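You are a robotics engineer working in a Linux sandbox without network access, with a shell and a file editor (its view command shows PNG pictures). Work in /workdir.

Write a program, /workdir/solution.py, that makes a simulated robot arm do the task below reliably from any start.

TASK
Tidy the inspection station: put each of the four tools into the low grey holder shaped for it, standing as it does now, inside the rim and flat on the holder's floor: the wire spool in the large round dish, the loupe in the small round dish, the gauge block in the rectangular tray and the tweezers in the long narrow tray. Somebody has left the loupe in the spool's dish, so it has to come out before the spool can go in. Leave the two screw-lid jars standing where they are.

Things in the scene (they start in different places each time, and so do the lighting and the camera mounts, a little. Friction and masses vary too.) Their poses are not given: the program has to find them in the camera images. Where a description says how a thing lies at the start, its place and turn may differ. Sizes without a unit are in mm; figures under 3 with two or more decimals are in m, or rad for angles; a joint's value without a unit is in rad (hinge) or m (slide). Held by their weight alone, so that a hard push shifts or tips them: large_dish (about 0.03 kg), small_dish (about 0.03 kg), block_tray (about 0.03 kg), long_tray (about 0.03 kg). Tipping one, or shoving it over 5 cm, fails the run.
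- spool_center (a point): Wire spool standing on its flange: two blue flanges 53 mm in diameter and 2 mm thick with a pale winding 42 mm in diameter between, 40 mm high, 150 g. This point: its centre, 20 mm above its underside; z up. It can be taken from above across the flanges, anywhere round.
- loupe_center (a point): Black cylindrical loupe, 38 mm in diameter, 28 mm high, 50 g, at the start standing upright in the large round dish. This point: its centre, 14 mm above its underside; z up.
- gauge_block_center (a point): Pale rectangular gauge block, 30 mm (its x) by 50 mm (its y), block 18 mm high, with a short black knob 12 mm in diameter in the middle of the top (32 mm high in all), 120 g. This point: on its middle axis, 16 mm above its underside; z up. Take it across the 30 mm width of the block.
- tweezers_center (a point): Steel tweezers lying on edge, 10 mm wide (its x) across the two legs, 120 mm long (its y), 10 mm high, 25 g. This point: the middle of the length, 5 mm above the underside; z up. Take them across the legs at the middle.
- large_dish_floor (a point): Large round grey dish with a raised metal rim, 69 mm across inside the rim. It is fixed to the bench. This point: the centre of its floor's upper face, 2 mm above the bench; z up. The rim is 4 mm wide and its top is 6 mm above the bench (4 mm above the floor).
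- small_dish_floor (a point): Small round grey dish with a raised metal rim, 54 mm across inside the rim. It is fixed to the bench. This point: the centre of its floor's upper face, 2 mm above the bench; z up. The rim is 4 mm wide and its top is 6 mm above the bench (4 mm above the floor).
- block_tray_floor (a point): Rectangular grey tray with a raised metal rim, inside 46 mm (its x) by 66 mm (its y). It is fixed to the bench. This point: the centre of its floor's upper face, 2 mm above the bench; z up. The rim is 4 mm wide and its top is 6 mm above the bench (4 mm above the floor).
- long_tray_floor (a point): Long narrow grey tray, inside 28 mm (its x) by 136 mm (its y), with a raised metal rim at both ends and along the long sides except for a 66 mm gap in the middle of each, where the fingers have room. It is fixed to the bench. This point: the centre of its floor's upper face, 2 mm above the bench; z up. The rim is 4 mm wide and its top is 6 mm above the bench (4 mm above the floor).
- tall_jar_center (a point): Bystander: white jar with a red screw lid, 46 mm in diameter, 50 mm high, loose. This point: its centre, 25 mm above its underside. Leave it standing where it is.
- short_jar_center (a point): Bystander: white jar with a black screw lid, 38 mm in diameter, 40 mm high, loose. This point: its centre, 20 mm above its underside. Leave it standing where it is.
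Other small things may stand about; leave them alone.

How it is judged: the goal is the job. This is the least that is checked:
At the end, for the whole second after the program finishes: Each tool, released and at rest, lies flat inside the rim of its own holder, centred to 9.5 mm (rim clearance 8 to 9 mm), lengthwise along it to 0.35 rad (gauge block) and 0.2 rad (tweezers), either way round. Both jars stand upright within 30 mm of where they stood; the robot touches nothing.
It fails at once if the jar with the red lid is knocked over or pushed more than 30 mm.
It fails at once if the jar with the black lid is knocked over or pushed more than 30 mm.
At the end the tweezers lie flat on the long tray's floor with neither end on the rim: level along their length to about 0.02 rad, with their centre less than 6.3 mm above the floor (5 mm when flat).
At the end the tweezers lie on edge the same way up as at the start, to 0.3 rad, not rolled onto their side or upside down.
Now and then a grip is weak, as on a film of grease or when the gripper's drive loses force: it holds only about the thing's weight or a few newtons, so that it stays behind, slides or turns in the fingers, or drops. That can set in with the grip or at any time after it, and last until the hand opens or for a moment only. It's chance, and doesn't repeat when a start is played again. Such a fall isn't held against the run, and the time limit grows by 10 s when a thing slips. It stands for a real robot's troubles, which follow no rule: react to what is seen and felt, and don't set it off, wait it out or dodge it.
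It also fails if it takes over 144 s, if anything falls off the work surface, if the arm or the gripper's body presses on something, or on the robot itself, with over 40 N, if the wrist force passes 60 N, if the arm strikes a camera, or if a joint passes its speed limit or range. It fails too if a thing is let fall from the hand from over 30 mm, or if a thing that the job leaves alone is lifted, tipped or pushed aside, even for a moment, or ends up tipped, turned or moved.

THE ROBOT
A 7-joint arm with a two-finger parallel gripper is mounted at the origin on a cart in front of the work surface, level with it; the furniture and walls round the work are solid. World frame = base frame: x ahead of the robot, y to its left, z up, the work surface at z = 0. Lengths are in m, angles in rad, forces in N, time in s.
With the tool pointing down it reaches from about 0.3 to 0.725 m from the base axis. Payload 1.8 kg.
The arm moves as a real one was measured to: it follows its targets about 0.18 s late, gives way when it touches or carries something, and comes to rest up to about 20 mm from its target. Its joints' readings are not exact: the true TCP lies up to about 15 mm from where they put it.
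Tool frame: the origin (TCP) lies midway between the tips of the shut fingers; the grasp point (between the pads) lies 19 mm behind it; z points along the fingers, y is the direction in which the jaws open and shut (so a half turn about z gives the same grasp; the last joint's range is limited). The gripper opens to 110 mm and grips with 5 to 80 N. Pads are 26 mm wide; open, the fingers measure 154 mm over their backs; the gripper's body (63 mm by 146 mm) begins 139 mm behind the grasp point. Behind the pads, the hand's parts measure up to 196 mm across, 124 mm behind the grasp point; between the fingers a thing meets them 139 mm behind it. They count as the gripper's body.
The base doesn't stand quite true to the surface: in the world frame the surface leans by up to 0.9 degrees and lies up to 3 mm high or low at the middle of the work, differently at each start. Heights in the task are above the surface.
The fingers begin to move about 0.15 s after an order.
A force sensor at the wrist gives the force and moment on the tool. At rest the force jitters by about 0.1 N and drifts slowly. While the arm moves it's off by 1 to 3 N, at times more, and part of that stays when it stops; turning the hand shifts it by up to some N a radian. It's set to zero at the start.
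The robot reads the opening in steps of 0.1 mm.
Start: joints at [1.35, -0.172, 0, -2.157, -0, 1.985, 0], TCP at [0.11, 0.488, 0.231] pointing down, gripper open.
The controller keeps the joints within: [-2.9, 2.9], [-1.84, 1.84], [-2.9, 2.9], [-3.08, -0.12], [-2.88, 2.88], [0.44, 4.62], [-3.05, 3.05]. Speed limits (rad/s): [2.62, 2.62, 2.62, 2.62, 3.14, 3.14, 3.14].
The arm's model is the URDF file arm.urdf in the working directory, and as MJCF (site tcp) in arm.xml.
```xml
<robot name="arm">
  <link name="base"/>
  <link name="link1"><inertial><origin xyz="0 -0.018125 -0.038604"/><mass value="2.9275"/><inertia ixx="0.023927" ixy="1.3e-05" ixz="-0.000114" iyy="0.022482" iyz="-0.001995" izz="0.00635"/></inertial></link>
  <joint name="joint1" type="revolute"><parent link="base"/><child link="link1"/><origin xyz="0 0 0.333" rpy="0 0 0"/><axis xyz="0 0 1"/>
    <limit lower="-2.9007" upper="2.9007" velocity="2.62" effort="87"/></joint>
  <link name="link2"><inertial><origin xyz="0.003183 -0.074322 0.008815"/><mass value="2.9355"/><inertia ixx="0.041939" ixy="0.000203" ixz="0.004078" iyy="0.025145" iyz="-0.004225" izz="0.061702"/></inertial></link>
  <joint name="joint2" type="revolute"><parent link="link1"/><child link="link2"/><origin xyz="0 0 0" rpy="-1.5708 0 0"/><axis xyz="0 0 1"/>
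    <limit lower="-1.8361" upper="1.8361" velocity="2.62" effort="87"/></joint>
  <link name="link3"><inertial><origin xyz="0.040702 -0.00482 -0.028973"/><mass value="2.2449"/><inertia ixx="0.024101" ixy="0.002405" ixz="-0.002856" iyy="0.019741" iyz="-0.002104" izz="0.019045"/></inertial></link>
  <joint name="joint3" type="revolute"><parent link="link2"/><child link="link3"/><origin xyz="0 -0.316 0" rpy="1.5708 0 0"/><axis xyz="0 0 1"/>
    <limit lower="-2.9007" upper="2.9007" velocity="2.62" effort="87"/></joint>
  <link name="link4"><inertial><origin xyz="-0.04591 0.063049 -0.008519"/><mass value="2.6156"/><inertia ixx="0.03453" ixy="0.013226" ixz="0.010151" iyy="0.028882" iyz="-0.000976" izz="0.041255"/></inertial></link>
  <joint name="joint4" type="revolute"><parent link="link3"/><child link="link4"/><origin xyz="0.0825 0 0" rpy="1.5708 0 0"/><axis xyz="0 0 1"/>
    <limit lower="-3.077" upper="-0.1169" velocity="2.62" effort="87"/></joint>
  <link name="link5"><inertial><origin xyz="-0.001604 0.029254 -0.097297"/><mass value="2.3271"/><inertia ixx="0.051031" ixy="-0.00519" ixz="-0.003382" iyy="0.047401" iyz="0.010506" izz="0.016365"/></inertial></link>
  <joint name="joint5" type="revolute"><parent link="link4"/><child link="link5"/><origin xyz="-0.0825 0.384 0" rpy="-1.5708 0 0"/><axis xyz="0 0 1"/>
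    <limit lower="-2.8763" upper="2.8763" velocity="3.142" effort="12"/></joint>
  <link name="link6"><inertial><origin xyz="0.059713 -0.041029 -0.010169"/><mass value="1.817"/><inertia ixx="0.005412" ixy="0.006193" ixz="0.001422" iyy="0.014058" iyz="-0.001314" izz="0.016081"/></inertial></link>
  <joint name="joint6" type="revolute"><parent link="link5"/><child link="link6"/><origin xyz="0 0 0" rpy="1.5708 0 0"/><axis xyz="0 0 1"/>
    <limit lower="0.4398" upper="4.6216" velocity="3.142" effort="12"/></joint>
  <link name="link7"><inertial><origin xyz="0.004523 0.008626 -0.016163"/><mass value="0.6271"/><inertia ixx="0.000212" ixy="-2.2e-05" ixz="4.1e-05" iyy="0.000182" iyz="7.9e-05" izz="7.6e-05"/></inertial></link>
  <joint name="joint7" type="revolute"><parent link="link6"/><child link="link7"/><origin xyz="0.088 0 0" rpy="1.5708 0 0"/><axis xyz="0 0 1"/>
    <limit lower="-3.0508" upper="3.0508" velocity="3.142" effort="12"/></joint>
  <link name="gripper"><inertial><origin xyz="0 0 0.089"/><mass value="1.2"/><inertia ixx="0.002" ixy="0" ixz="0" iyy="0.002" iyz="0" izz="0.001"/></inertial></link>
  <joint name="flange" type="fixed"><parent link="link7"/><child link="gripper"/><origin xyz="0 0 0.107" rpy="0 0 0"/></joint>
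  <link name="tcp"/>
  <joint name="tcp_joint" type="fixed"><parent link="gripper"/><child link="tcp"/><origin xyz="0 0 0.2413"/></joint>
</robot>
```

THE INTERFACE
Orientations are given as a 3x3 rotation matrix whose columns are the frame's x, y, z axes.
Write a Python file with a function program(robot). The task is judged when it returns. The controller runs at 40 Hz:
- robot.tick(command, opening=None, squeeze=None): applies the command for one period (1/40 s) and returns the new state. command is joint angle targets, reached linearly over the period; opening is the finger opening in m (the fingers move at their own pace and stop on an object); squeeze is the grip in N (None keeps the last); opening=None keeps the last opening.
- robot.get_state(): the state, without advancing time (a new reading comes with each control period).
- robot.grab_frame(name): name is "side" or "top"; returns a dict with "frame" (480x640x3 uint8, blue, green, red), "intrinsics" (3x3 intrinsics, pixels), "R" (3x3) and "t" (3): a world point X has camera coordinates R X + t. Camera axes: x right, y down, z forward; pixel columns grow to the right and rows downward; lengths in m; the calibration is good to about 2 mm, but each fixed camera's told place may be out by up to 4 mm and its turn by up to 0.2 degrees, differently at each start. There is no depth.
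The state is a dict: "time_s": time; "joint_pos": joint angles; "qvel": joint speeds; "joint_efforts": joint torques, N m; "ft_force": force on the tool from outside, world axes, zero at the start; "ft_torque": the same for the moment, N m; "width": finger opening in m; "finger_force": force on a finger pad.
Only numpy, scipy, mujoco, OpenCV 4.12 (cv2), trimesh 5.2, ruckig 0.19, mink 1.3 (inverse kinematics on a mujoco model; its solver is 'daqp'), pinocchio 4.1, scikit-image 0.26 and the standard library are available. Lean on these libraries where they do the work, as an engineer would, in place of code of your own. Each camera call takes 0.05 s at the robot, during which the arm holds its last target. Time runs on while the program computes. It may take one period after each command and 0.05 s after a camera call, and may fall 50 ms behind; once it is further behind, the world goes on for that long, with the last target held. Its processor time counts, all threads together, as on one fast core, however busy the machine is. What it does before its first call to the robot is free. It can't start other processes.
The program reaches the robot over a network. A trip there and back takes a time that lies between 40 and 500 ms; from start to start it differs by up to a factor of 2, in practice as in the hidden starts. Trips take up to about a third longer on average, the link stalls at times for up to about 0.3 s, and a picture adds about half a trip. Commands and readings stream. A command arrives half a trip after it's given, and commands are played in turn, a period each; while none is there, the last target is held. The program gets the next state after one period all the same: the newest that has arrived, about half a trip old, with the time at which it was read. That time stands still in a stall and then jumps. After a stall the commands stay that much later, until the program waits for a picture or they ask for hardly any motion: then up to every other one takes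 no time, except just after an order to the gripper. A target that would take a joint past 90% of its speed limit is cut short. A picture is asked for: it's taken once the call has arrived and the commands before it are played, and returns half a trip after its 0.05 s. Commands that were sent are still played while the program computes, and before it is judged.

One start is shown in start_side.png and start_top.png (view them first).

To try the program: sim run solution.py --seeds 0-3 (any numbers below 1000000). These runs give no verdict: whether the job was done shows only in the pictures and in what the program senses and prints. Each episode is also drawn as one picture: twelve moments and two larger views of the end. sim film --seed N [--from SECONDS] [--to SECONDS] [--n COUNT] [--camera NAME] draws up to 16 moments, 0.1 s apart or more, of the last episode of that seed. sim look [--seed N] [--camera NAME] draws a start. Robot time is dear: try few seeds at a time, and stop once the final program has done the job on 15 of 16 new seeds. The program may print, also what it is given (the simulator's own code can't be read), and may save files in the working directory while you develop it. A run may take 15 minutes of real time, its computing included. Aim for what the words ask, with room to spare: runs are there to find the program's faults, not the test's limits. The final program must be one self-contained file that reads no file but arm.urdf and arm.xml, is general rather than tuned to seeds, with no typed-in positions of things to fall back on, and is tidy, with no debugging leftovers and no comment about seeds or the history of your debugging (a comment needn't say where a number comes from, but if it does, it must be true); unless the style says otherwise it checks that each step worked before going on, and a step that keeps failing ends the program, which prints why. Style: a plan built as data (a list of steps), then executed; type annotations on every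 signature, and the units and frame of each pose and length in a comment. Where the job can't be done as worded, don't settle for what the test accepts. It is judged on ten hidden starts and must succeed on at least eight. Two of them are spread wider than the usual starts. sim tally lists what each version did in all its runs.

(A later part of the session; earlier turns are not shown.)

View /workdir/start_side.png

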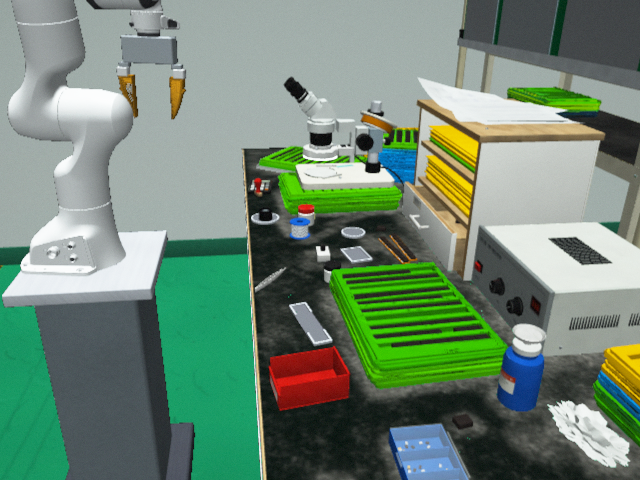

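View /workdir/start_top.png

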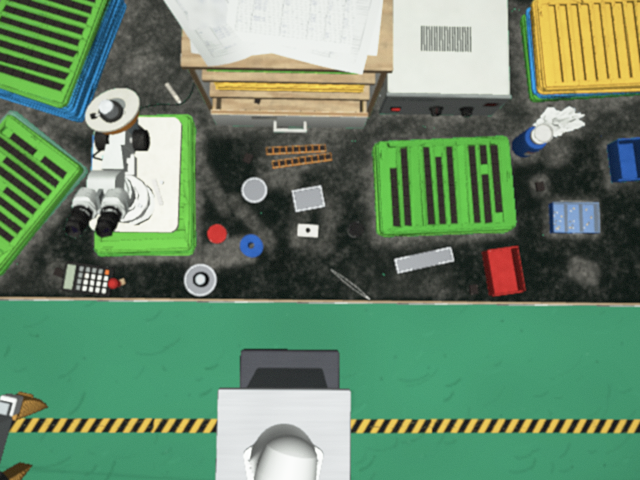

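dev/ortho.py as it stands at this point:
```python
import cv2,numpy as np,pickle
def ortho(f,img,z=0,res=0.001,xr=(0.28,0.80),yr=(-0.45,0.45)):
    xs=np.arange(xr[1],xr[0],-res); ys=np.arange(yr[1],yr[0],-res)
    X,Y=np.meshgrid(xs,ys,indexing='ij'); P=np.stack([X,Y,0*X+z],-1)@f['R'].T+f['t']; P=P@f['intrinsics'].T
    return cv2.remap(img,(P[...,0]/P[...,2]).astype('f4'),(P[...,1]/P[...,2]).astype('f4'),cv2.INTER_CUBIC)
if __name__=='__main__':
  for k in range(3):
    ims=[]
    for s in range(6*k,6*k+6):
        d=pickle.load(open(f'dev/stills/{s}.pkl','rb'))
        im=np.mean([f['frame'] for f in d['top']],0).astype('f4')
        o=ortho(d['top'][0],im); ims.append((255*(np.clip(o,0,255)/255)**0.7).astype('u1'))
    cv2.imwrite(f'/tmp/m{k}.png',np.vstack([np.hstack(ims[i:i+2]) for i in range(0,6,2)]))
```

```bash
cd /workdir; mkdir -p src; cat > src/a_head.py <<'E'
"""Tidy the inspection station: put the four tools into their holders.

The top camera finds the things. The fingers, seen by both cameras and touched to the bench, calibrate
the arm against the cameras. The job is a list of steps (PLAN); each is checked in a new picture and
repeated if the tool is not seated.

Lengths are in m, angles in rad, forces in N, times in s. Points are in the world (base) frame unless a
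comment says otherwise; a "height" is measured from the bench, a "yaw" about world z from world x.
"""
from __future__ import annotations

from dataclasses import dataclass, field, replace
from typing import Any, Callable, Iterator

import cv2
import mink
import mujoco
import numpy as np
import ruckig
from scipy import ndimage
from scipy.optimize import least_squares
from scipy.spatial.transform import Rotation

Array = np.ndarray
cv2.setNumThreads(1)


class StepFailed(Exception):
    """A step did not work; the message says why."""


# ---------------------------------------------------------------- the things


@dataclass(frozen=True)
class Shape:
    """A thing's outline from above. A yaw of the thing is that of its length."""

    name: str
    length: float  # m, outside
    width: float  # m, outside
    height: float  # m, of its top above its underside
    round: bool

    def outline(self, count: int = 48) -> tuple[Array, Array]:
        """Points on the outline (m) and outward normals, in the thing's frame (x along its length)."""
        if self.round:
            angles = np.linspace(0, 2 * np.pi, count, endpoint=False)
            normals = np.c_[np.cos(angles), np.sin(angles)]
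            return normals * self.length / 2, normals
        half = np.array([self.length, self.width]) / 2
        normals = np.repeat([[1.0, 0], [0, 1], [-1, 0], [0, -1]], count // 4, axis=0)
        along = np.tile(np.linspace(-1, 1, count // 4), 4)[:, None]
        return normals * half + along * np.abs(normals[:, ::-1]) * (half - 0.005), normals


LARGE_DISH = Shape("large dish", 0.077, 0.077, 0.006, True)
SMALL_DISH = Shape("small dish", 0.062, 0.062, 0.006, True)
BLOCK_TRAY = Shape("block tray", 0.074, 0.054, 0.006, False)
LONG_TRAY = Shape("long tray", 0.144, 0.036, 0.006, False)
SPOOL = Shape("spool", 0.053, 0.053, 0.040, True)
LOUPE = Shape("loupe", 0.038, 0.038, 0.028, True)
BLOCK = Shape("gauge block", 0.050, 0.030, 0.032, False)
TWEEZERS = Shape("tweezers", 0.120, 0.010, 0.010, False)
TALL_JAR = Shape("red-lidded jar", 0.046, 0.046, 0.050, True)
SHORT_JAR = Shape("black-lidded jar", 0.038, 0.038, 0.040, True)
HOLDERS = (LARGE_DISH, SMALL_DISH, BLOCK_TRAY, LONG_TRAY)
BLOCK_BODY = replace(BLOCK, height=0.018)  # the block without its knob
FLOOR_HEIGHT = 0.002  # m, of a holder's floor
RIM_WIDTH = 0.004  # m


def turn(yaw: float) -> Array:
    """The 2x2 rotation by yaw."""
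    return np.array([[np.cos(yaw), -np.sin(yaw)], [np.sin(yaw), np.cos(yaw)]])


def fold(angle: float) -> float:
    """The angle brought into a quarter turn either side of zero, for what is alike both ways round."""
    return (angle + np.pi / 2) % np.pi - np.pi / 2

E
cat > src/b_vision.py <<'E'

# ---------------------------------------------------------------- cameras


@dataclass(frozen=True)
class Camera:
    """A pinhole camera: a world point X (m) has camera coordinates rotation X + shift."""

    intrinsics: Array  # pixels
    rotation: Array
    shift: Array  # m

    def project(self, points: Array) -> Array:
        """Pixels (column, row) of world points (m)."""
        rays = (points @ self.rotation.T + self.shift) @ self.intrinsics.T
        return rays[..., :2] / rays[..., 2:]

    def ray(self, pixel: Array) -> tuple[Array, Array]:
        """The camera's place (m, world) and the world direction in which it sees a pixel."""
        return -self.rotation.T @ self.shift, self.rotation.T @ np.linalg.solve(self.intrinsics, [*pixel, 1.0])

    def corrected(self, error: Array) -> Camera:
        """This camera moved by error[:3] (m, world) and turned about itself by error[3:] (rad, world)."""
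        rotation = self.rotation @ Rotation.from_rotvec(error[3:]).as_matrix().T
        return Camera(self.intrinsics, rotation, -rotation @ (error[:3] - self.rotation.T @ self.shift))


@dataclass(frozen=True)
class Picture:
    """An image with the camera's calibration as told."""

    image: Array  # float32; blue, green, red
    camera: Camera

    def sample(self, pixels: Array) -> Array:
        """Colours at a 2-D array of pixels (column, row)."""
        return cv2.remap(self.image, pixels.astype(np.float32), None, cv2.INTER_LINEAR)


def edge_offsets(picture: Picture, pixels: Array, normals: Array) -> tuple[Array, Array, Array]:
    """How far (pixels) the colour edge lies outside each outline point, and the colours inside and outside."""
    steps = np.linspace(-2.0, 2.0, 9)
    colours = picture.sample(pixels[:, None] + steps[None, :, None] * normals[:, None])
    inside, outside = colours[:, 0], colours[:, -1]
    contrast = inside - outside
    share = np.einsum("nsc,nc->ns", colours - outside[:, None], contrast) / (np.sum(contrast**2, 1)[:, None] + 1)
    return steps[0] + np.trapezoid(np.clip(share, 0, 1), steps, axis=1), inside, outside


def best_match(values: Array, template: Array) -> tuple[float, Array]:
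    """The highest correlation of a template with a map, and the cell (row, column) under its centre."""
    _, score, _, corner = cv2.minMaxLoc(cv2.filter2D(values, -1, template.astype(np.float32)))
    return score, np.array(corner[::-1])


# ---------------------------------------------------------------- finding things from above

CELL = 0.002  # m, the side of a map cell; a map's rows run along world x and its columns along world y
MAP_XY = np.stack(np.meshgrid(np.arange(0.26, 0.76, CELL), np.arange(-0.56, 0.56, CELL), indexing="ij"), -1)
IN_REACH = np.linalg.norm(MAP_XY, axis=-1) < 0.745


@dataclass(frozen=True)
class Sighting:
    """Where a thing appears, by the top camera's calibration as told and a bench at z = 0."""

    shape: Shape
    point: Array  # m, world: its middle, at the height of the feature by which it was found
    yaw: float = 0.0


def cells(shape: Shape, yaw: float, margin: float, offsets: Array) -> Array:
    """Which offsets (m, world xy, from a thing's middle) lie in its outline grown by margin (m)."""
    local = offsets @ turn(yaw)
    if shape.round:
        return np.hypot(local[..., 0], local[..., 1]) < shape.length / 2 + margin
    return (np.abs(local[..., 0]) < shape.length / 2 + margin) & (np.abs(local[..., 1]) < shape.width / 2 + margin)


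def footprint(seen: Sighting, margin: float) -> Array:
    """The map cells that a thing covers, grown by margin (m)."""
    return cells(seen.shape, seen.yaw, margin, MAP_XY - seen.point[:2])


def patch(radius: float) -> Array:
    """Offsets (m, world xy) of the cells of a square template reaching radius (m) from its centre."""
    steps = np.arange(-round(radius / CELL), round(radius / CELL) + 1) * CELL
    return np.stack(np.meshgrid(steps, steps, indexing="ij"), -1)


def ring(inner: float, outer: float) -> Array:
    """A template that averages between two radii (m)."""
    radii = np.linalg.norm(patch(outer), axis=-1)
    mask = (radii >= inner) & (radii <= outer)
    return (mask / mask.sum()).astype(np.float32)


def ring_statistics(values: Array, inner: float, outer: float) -> tuple[Array, Array]:
    """Mean and standard deviation of a map between two radii (m) round each cell."""
    mean = cv2.filter2D(values, -1, ring(inner, outer))
    return mean, np.sqrt(np.maximum(cv2.filter2D(values**2, -1, ring(inner, outer)) - mean**2, 0))


def disc(diameter: float) -> Array:
    """A round structuring element of about this diameter (m)."""
    return (ring(0, diameter / 2) > 0).astype(np.uint8)


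def plan_view(picture: Picture, height: float) -> Array:
    """The map of the colours seen on the level plane at this height (m)."""
    return picture.sample(picture.camera.project(np.dstack([MAP_XY, np.full(MAP_XY.shape[:2], height)])))


def peak(score: Array, shape: Shape, height: float, least: float) -> Sighting:
    """The best cell within reach of a map of scores made at this height (m), if it scores enough."""
    cell = np.unravel_index(np.argmax(np.where(IN_REACH, score, -np.inf)), score.shape)
    if score[cell] < least:
        raise StepFailed(f"the {shape.name} is not to be seen standing anywhere within reach")
    return Sighting(shape, np.array([*MAP_XY[cell], height]))


def fit_outline(picture: Picture, guess: Sighting, plausible: Callable[[Array, Array], Array]) -> Sighting:
    """Refine a sighting on those edges whose colours inside and outside are plausible for the thing."""
    points, normals = guess.shape.outline()
    pose = np.array([*guess.point[:2], guess.yaw, 0.0])  # x, y (m, world), yaw, growth of the outline (m)
    for _ in range(4):
        outward = normals @ turn(pose[2]).T
        arms = points @ turn(pose[2]).T + pose[3] * outward
        world = np.c_[pose[:2] + arms, np.full(len(arms), guess.point[2])]
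        pixels = picture.camera.project(world)
        steps = picture.camera.project(world + np.c_[outward, np.zeros(len(arms))] * CELL) - pixels
        scale = np.linalg.norm(steps, axis=1)  # pixels a cell
        offsets, inside, outside = edge_offsets(picture, pixels, steps / scale[:, None])
        good = plausible(inside, outside)
        if good.sum() < len(good) / 4:
            break
        leverage = (arms[:, 0] * outward[:, 1] - arms[:, 1] * outward[:, 0]) / 0.03
        matrix = np.vstack([np.c_[outward, leverage, np.ones(len(arms))][good], 0.3 * np.eye(4)])
        wanted = np.r_[(offsets / scale)[good], np.zeros(4)]
        step = least_squares(lambda x: matrix @ x - wanted, np.zeros(4), lambda x: matrix, loss="soft_l1",
                             f_scale=0.2, max_nfev=8).x
        pose += step * CELL * [1, 1, 1 / 0.03, 1]
    return Sighting(guess.shape, np.array([*pose[:2], guess.point[2]]), 0.0 if guess.shape.round else pose[2])


def paler_inside(inside: Array, outside: Array) -> Array:
    """Edges of something pale against something darker."""
    return inside.min(1) > outside.min(1) + 25


def blueness(colours: Array) -> Array:
    """How far blue stands above red and green together, in grey levels."""
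    return colours[..., 0] - (colours[..., 1] + colours[..., 2]) / 2


def find_holders(picture: Picture) -> dict[Shape, Sighting]:
    """The holders: the pale blobs that best match their sizes, at whichever threshold."""
    view = plan_view(picture, 0.005)
    paleness = np.where(blueness(view) > 45, 255, view.min(2))
    best: dict[Shape, tuple[float, Sighting]] = {}
    for threshold in range(105, 190, 14):
        solid = np.zeros(paleness.shape, np.uint8)
        outlines, _ = cv2.findContours((paleness > threshold).astype(np.uint8), cv2.RETR_EXTERNAL, cv2.CHAIN_APPROX_SIMPLE)
        cv2.drawContours(solid, outlines, -1, 1, cv2.FILLED)
        solid = cv2.morphologyEx(solid, cv2.MORPH_OPEN, disc(0.014))
        for outline in cv2.findContours(solid, cv2.RETR_EXTERNAL, cv2.CHAIN_APPROX_SIMPLE)[0]:
            corners = cv2.boxPoints(cv2.minAreaRect(outline))[:, ::-1] * CELL + MAP_XY[0, 0]
            across, along = sorted((corners[1] - corners[0], corners[2] - corners[1]), key=np.linalg.norm)
            length, width = np.linalg.norm(along), np.linalg.norm(across)
            fill = cv2.contourArea(outline) * CELL**2 / max(length * width, CELL**2)
            for shape in HOLDERS:
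                misfit = (abs(length + CELL - shape.length) + abs(width + CELL - shape.width)
                          + 0.06 * abs(fill - (0.79 if shape.round else 0.95)))  # m
                if misfit < best.get(shape, (0.014,))[0] and np.linalg.norm(corners.mean(0)) < 0.745:
                    best[shape] = misfit, Sighting(shape, np.array([*corners.mean(0), 0.005]), np.arctan2(along[1], along[0]))
    return {shape: fit_outline(picture, guess, paler_inside) for shape, (_, guess) in best.items()}


def find_lid(picture: Picture, shape: Shape, tint: Callable[[Array], Array]) -> Sighting:
    """A round thing by its top: an even disc of its size that has more of a tint than what is round it."""
    values = tint(plan_view(picture, shape.height))
    radius = shape.length / 2
    inside, spread = ring_statistics(values, 0.45 * radius, radius - 0.003)
    outside = cv2.filter2D(values, -1, ring(radius + 0.003, radius + 0.008))
    guess = peak(inside - outside - spread, shape, shape.height, 35)
    return fit_outline(picture, guess, lambda within, without: tint(within) > tint(without) + 25)


def find_spool(picture: Picture) -> Sighting:
    """The spool, by its blue top flange."""
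    return find_lid(picture, SPOOL, blueness)


def find_tall_jar(picture: Picture) -> Sighting:
    """The tall jar, by its red lid."""
    return find_lid(picture, TALL_JAR, lambda colours: np.maximum(colours[..., 2] - colours[..., :2].max(-1), 0))


def find_short_jar(picture: Picture) -> Sighting:
    """The short jar, by its lid: as dark as the bench, but even and less green."""
    view = plan_view(picture, SHORT_JAR.height)
    grey = view.mean(2)
    purple = view[..., 0] + view[..., 2] - 2 * view[..., 1] - 0.1 * grey
    purple = np.clip(purple - cv2.blur(np.clip(purple, -35, 0), (41, 41)), -4, 14)
    inside, spread = ring_statistics(purple, 0, 0.016)
    outside = cv2.filter2D(purple, -1, ring(0.021, 0.027))
    level, roughness = ring_statistics(grey, 0, 0.015)
    return peak(np.where(level < 100, inside - outside - spread - 0.5 * roughness, 0), SHORT_JAR, SHORT_JAR.height, 1.5)


def find_loupe(picture: Picture) -> Sighting:
    """The loupe, by its bright lens in a black ring."""
    grey = plan_view(picture, LOUPE.height).min(2)
    lens, lens_spread = ring_statistics(grey, 0, 0.010)
    barrel, barrel_spread = ring_statistics(grey, 0.0145, 0.018)
    guess = peak(lens - barrel - lens_spread - barrel_spread, LOUPE, LOUPE.height, 35)
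    return replace(fit_outline(picture, replace(guess, shape=replace(LOUPE, length=0.026)), paler_inside), shape=LOUPE)


def find_block(picture: Picture) -> Sighting:
    """The gauge block: placed by its black knob on white, turned by the edges of its body."""
    grey = plan_view(picture, BLOCK.height).min(2)
    white, spread = ring_statistics(grey, 0.009, 0.012)
    knob = peak(white - spread - cv2.filter2D(grey, -1, ring(0, 0.004)), BLOCK, BLOCK.height, 70)
    knob = fit_outline(picture, replace(knob, shape=Shape("knob", 0.012, 0.012, BLOCK.height, True)),
                       lambda inside, outside: paler_inside(outside, inside))
    origin, direction = picture.camera.ray(picture.camera.project(knob.point))
    middle = origin + direction * (BLOCK_BODY.height - origin[2]) / direction[2] * np.array([0, 0, 1]) + [*(knob.point - origin)[:2], 0]
    offsets = patch(0.034)
    colours = picture.sample(picture.camera.project(middle + np.dstack([offsets, 0 * offsets[..., 0]])))
    top = np.median(colours[np.abs(np.linalg.norm(offsets, axis=-1) - 0.0115) < 0.001], axis=0)
    unlike = np.minimum(np.linalg.norm(colours - top, axis=-1), 40)
    yaws = np.linspace(0, np.pi, 90, endpoint=False)
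    scores = []
    for yaw in yaws:
        small, body, large = (cells(BLOCK, yaw, margin, offsets) for margin in (-0.004, 0, 0.004))
        scores.append(unlike[large & ~body].mean() - unlike[body & ~small].mean())
    return fit_outline(picture, Sighting(BLOCK, middle, yaws[np.argmax(scores)]), paler_inside)


def find_tweezers(evidence: Array) -> Sighting:
    """The tweezers, as the straight streak of their length in a map of evidence (grey levels)."""
    coarse = cv2.resize(np.minimum(evidence, 40) * IN_REACH, None, fx=0.5, fy=0.5, interpolation=cv2.INTER_AREA)
    offsets = 2 * patch(0.032)
    matches = []
    for yaw in np.linspace(0, np.pi, 40, endpoint=False):
        core = cells(TWEEZERS, yaw, 0, offsets)
        flanks = cells(replace(TWEEZERS, width=0.030), yaw, 0, offsets) & ~cells(TWEEZERS, yaw, 0.003, offsets)
        matches.append((*best_match(coarse, core / core.sum() - flanks / flanks.sum()), yaw))
    score, cell, yaw = max(matches, key=lambda match: match[0])
    if score < 12:
        raise StepFailed("the tweezers are not to be seen anywhere within reach")
    middle = MAP_XY[tuple(2 * cell)].copy()
    along, across = np.arange(-0.080, 0.0801, 0.001), np.arange(-0.009, 0.0091, 0.001)  # m, tweezers' frame
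    local = np.stack(np.meshgrid(along, across, indexing="ij"), -1)
    for _ in range(4):
        where = (middle + local @ turn(yaw).T - MAP_XY[0, 0]) / CELL
        strip = ndimage.map_coordinates(evidence, np.moveaxis(where, -1, 0), order=1)
        strip = np.maximum(strip - 0.25 * np.percentile(strip, 90), 0)
        body = np.abs(along) < 0.055
        mass = strip[body].sum(1) + 1e-6
        slope, side = np.polyfit(along[body], strip[body] @ across / mass, 1, w=np.sqrt(mass))
        profile = strip[:, np.abs(across) < 0.0045].max(1)
        profile = np.minimum(profile / (0.7 * np.median(profile[body]) + 1e-6), 1)
        shifts = np.arange(-0.015, 0.0151, 0.0005)
        ends = np.abs(along[None] - shifts[:, None]) - TWEEZERS.length / 2
        shift = shifts[np.argmax(-(ends * np.exp(-0.5 * (ends / 0.003) ** 2)) @ profile)]
        middle, yaw = middle + turn(yaw) @ [shift, side], yaw + slope
    return Sighting(TWEEZERS, np.array([*middle, 0.008]), yaw)


def streaks(picture: Picture, holders: dict[Shape, Sighting], first: Picture) -> Array:
    """The map of evidence for the tweezers: thin pale things on the bench, and change on the holders."""
    view = plan_view(picture, 0.008)
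    evidence = cv2.morphologyEx(view.min(2), cv2.MORPH_TOPHAT, disc(0.020))
    coloured = cv2.morphologyEx((np.ptp(view, axis=2) > 45).astype(np.uint8), cv2.MORPH_OPEN, disc(0.006))
    evidence[cv2.dilate(coloured, disc(0.016)) > 0] = 0
    change = np.abs(view - plan_view(first, 0.008)).mean(2)
    for holder in holders.values():
        covered = footprint(holder, 0.003)
        evidence[covered] = 1.5 * change[covered]
    return evidence

E
cat > dev/p2.py <<'E'
import sys,time,pickle; sys.path.insert(0,'dev')
exec(open('src/a_head.py').read()+open('src/b_vision.py').read())
from ortho import ortho
_peak=peak
def peak(score,shape,h,least):
    r=_peak(score,shape,h,least); s=np.where(IN_REACH,score,-99); far=np.linalg.norm(MAP_XY-r.point[:2],axis=-1)>.02
    print(f'{shape.name[:5]} {s.max():.1f}/{s[far].max():.1f}',end=' | '); return r
ims=[]
for s in range(20):
    d=pickle.load(open(f'dev/stills/{s}.pkl','rb')); f=d['top'][0]
    P=Picture(f['frame'].astype('f4'),Camera(f['intrinsics'],f['R'],f['t']))
    t=[time.process_time()]; H=find_holders(P); S=list(H.values()); t.append(time.process_time())
    for fn in (find_spool,find_tall_jar,find_short_jar,find_loupe,find_block,lambda P:find_tweezers(streaks(P,H,P))):
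        try: S.append(fn(P))
        except StepFailed as e: print('FAIL',e)
        t.append(time.process_time())
    print(s,len(H),(np.diff(t)*1e3).round())
    im=cv2.resize(f['frame'],None,fx=3,fy=3,interpolation=cv2.INTER_CUBIC)
    for x in S:
        p,_=x.shape.outline(24); p=np.vstack([p,[0,0]]); w=np.c_[p@turn(x.yaw).T+x.point[:2],np.full(len(p),x.point[2])]
        for u in P.camera.project(w): cv2.circle(im,tuple(((u+.5)*3-.5).round().astype(int)),1,(255,0,255),-1)
    c=(P.camera.project(np.array([.5,-.03,0]))*3).astype(int)
    ims.append(im[c[1]-230:c[1]+240,c[0]-500:c[0]+500])
for k in range(3): 
    a=(ims+[ims[0]*0]*4)[8*k:8*k+8]
    cv2.imwrite(f'/tmp/m{k}.png',np.vstack([np.hstack(a[i:i+2]) for i in range(0,8,2)]))
E
python dev/p2.py
```

View /tmp/m0.png

View /tmp/m1.png

```text
spool 104.7/27.1 | red-l 133.5/40.5 | black 7.1/4.8 | loupe 103.3/60.2 | gauge 151.8/51.2 | 0 3 [ 52.  68.  52.  59.  43.  63. 180.]
spool 110.8/26.8 | red-l 143.5/48.5 | black 5.3/5.2 | loupe 113.4/46.4 | gauge 161.7/53.8 | 1 4 [ 58.  57.  62.  76.  57.  71. 204.]
spool 105.5/29.0 | red-l 137.1/38.6 | black 6.1/5.6 | loupe 107.2/43.7 | gauge 157.6/55.8 | 2 4 [ 55.  50.  59.  71.  54.  66. 203.]
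spool 103.5/28.5 | red-l 139.1/45.9 | black 6.2/4.8 | loupe 110.3/41.5 | gauge 152.1/52.7 | 3 4 [ 60.  59.  59.  72.  54.  62. 196.]
spool 100.1/29.1 | red-l 130.0/42.9 | black 6.9/5.0 | loupe 118.6/35.7 | gauge 155.5/54.2 | 4 4 [ 55.  51.  58.  66.  50.  65. 194.]
spool 100.8/29.6 | red-l 126.1/41.7 | black 6.2/6.2 | loupe 116.9/49.7 | gauge 151.0/59.3 | 5 4 [ 52.  53.  59.  69.  54.  62. 201.]
spool 95.1/27.0 | red-l 118.3/39.6 | black 4.7/3.4 | loupe 107.8/30.3 | gauge 139.5/50.5 | 6 4 [ 59.  53.  59.  66.  52.  64. 189.]
spool 98.5/28.9 | red-l 129.2/44.7 | black 7.4/5.7 | loupe 114.1/56.9 | gauge 151.5/51.8 | 7 4 [ 51.  51.  56.  67.  52.  64. 184.]
spool 102.7/28.8 | red-l 128.9/40.9 | black 7.2/6.9 | loupe 112.9/41.9 | gauge 150.7/52.5 | 8 4 [ 58.  56.  61.  66.  48.  65. 190.]
spool 95.9/29.8 | red-l 127.3/42.1 | black 6.1/5.6 | loupe 113.0/30.2 | gauge 155.3/57.8 | 9 4 [ 57.  55.  62.  68.  36.  41. 191.]
spool 104.6/24.0 | red-l 123.3/42.8 | black 5.5/4.6 | loupe 111.1/51.0 | gauge 147.7/53.0 | 10 3 [ 47.  50.  56.  68.  50.  63. 189.]
spool 103.0/29.8 | red-l 135.3/39.4 | black 5.4/4.6 | loupe 103.9/30.2 | gauge 164.6/51.5 | 11 3 [ 51.  48.  51.  82.  63.  77. 217.]
spool 100.4/27.3 | red-l 127.9/41.8 | black 6.8/6.2 | loupe 110.0/36.8 | gauge 146.3/51.8 | 12 4 [ 53.  56.  61.  73.  53.  63. 192.]
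spool 100.8/26.9 | red-l 118.6/42.5 | black 3.7/3.7 | loupe 108.6/31.8 | gauge 149.4/45.7 | 13 4 [ 50.  50.  57.  68.  52.  65. 195.]
spool 113.6/27.3 | red-l 142.5/46.7 | black 6.4/6.1 | loupe 110.6/32.5 | gauge 160.4/49.5 | 14 4 [ 56.  50.  53.  65.  48.  61. 190.]
spool 93.9/25.7 | red-l 116.6/41.5 | black 4.6/3.5 | loupe 110.3/28.9 | gauge 147.3/49.0 | 15 4 [ 53.  50.  54.  71.  54.  64. 188.]
spool 100.9/29.2 | red-l 128.1/42.7 | black 6.4/6.1 | loupe 117.4/43.0 | gauge 158.9/49.3 | 16 4 [ 67.  54.  55.  65.  51.  61. 192.]
spool 99.4/27.0 | red-l 114.1/41.7 | black 3.8/3.6 | loupe 107.9/49.9 | gauge 150.9/51.8 | 17 4 [ 54.  52.  57.  69.  53.  62. 194.]
spool 110.6/26.4 | red-l 138.0/45.8 | black 6.5/5.7 | loupe 119.7/35.0 | gauge 157.0/52.2 | 18 4 [ 65.  51.  63.  69.  55.  55. 171.]
spool 99.3/25.4 | red-l 120.1/43.6 | black 4.9/4.3 | loupe 108.0/30.8 | gauge 158.8/48.2 | 19 4 [ 52.  49.  59.  74.  57.  70. 198.]
```

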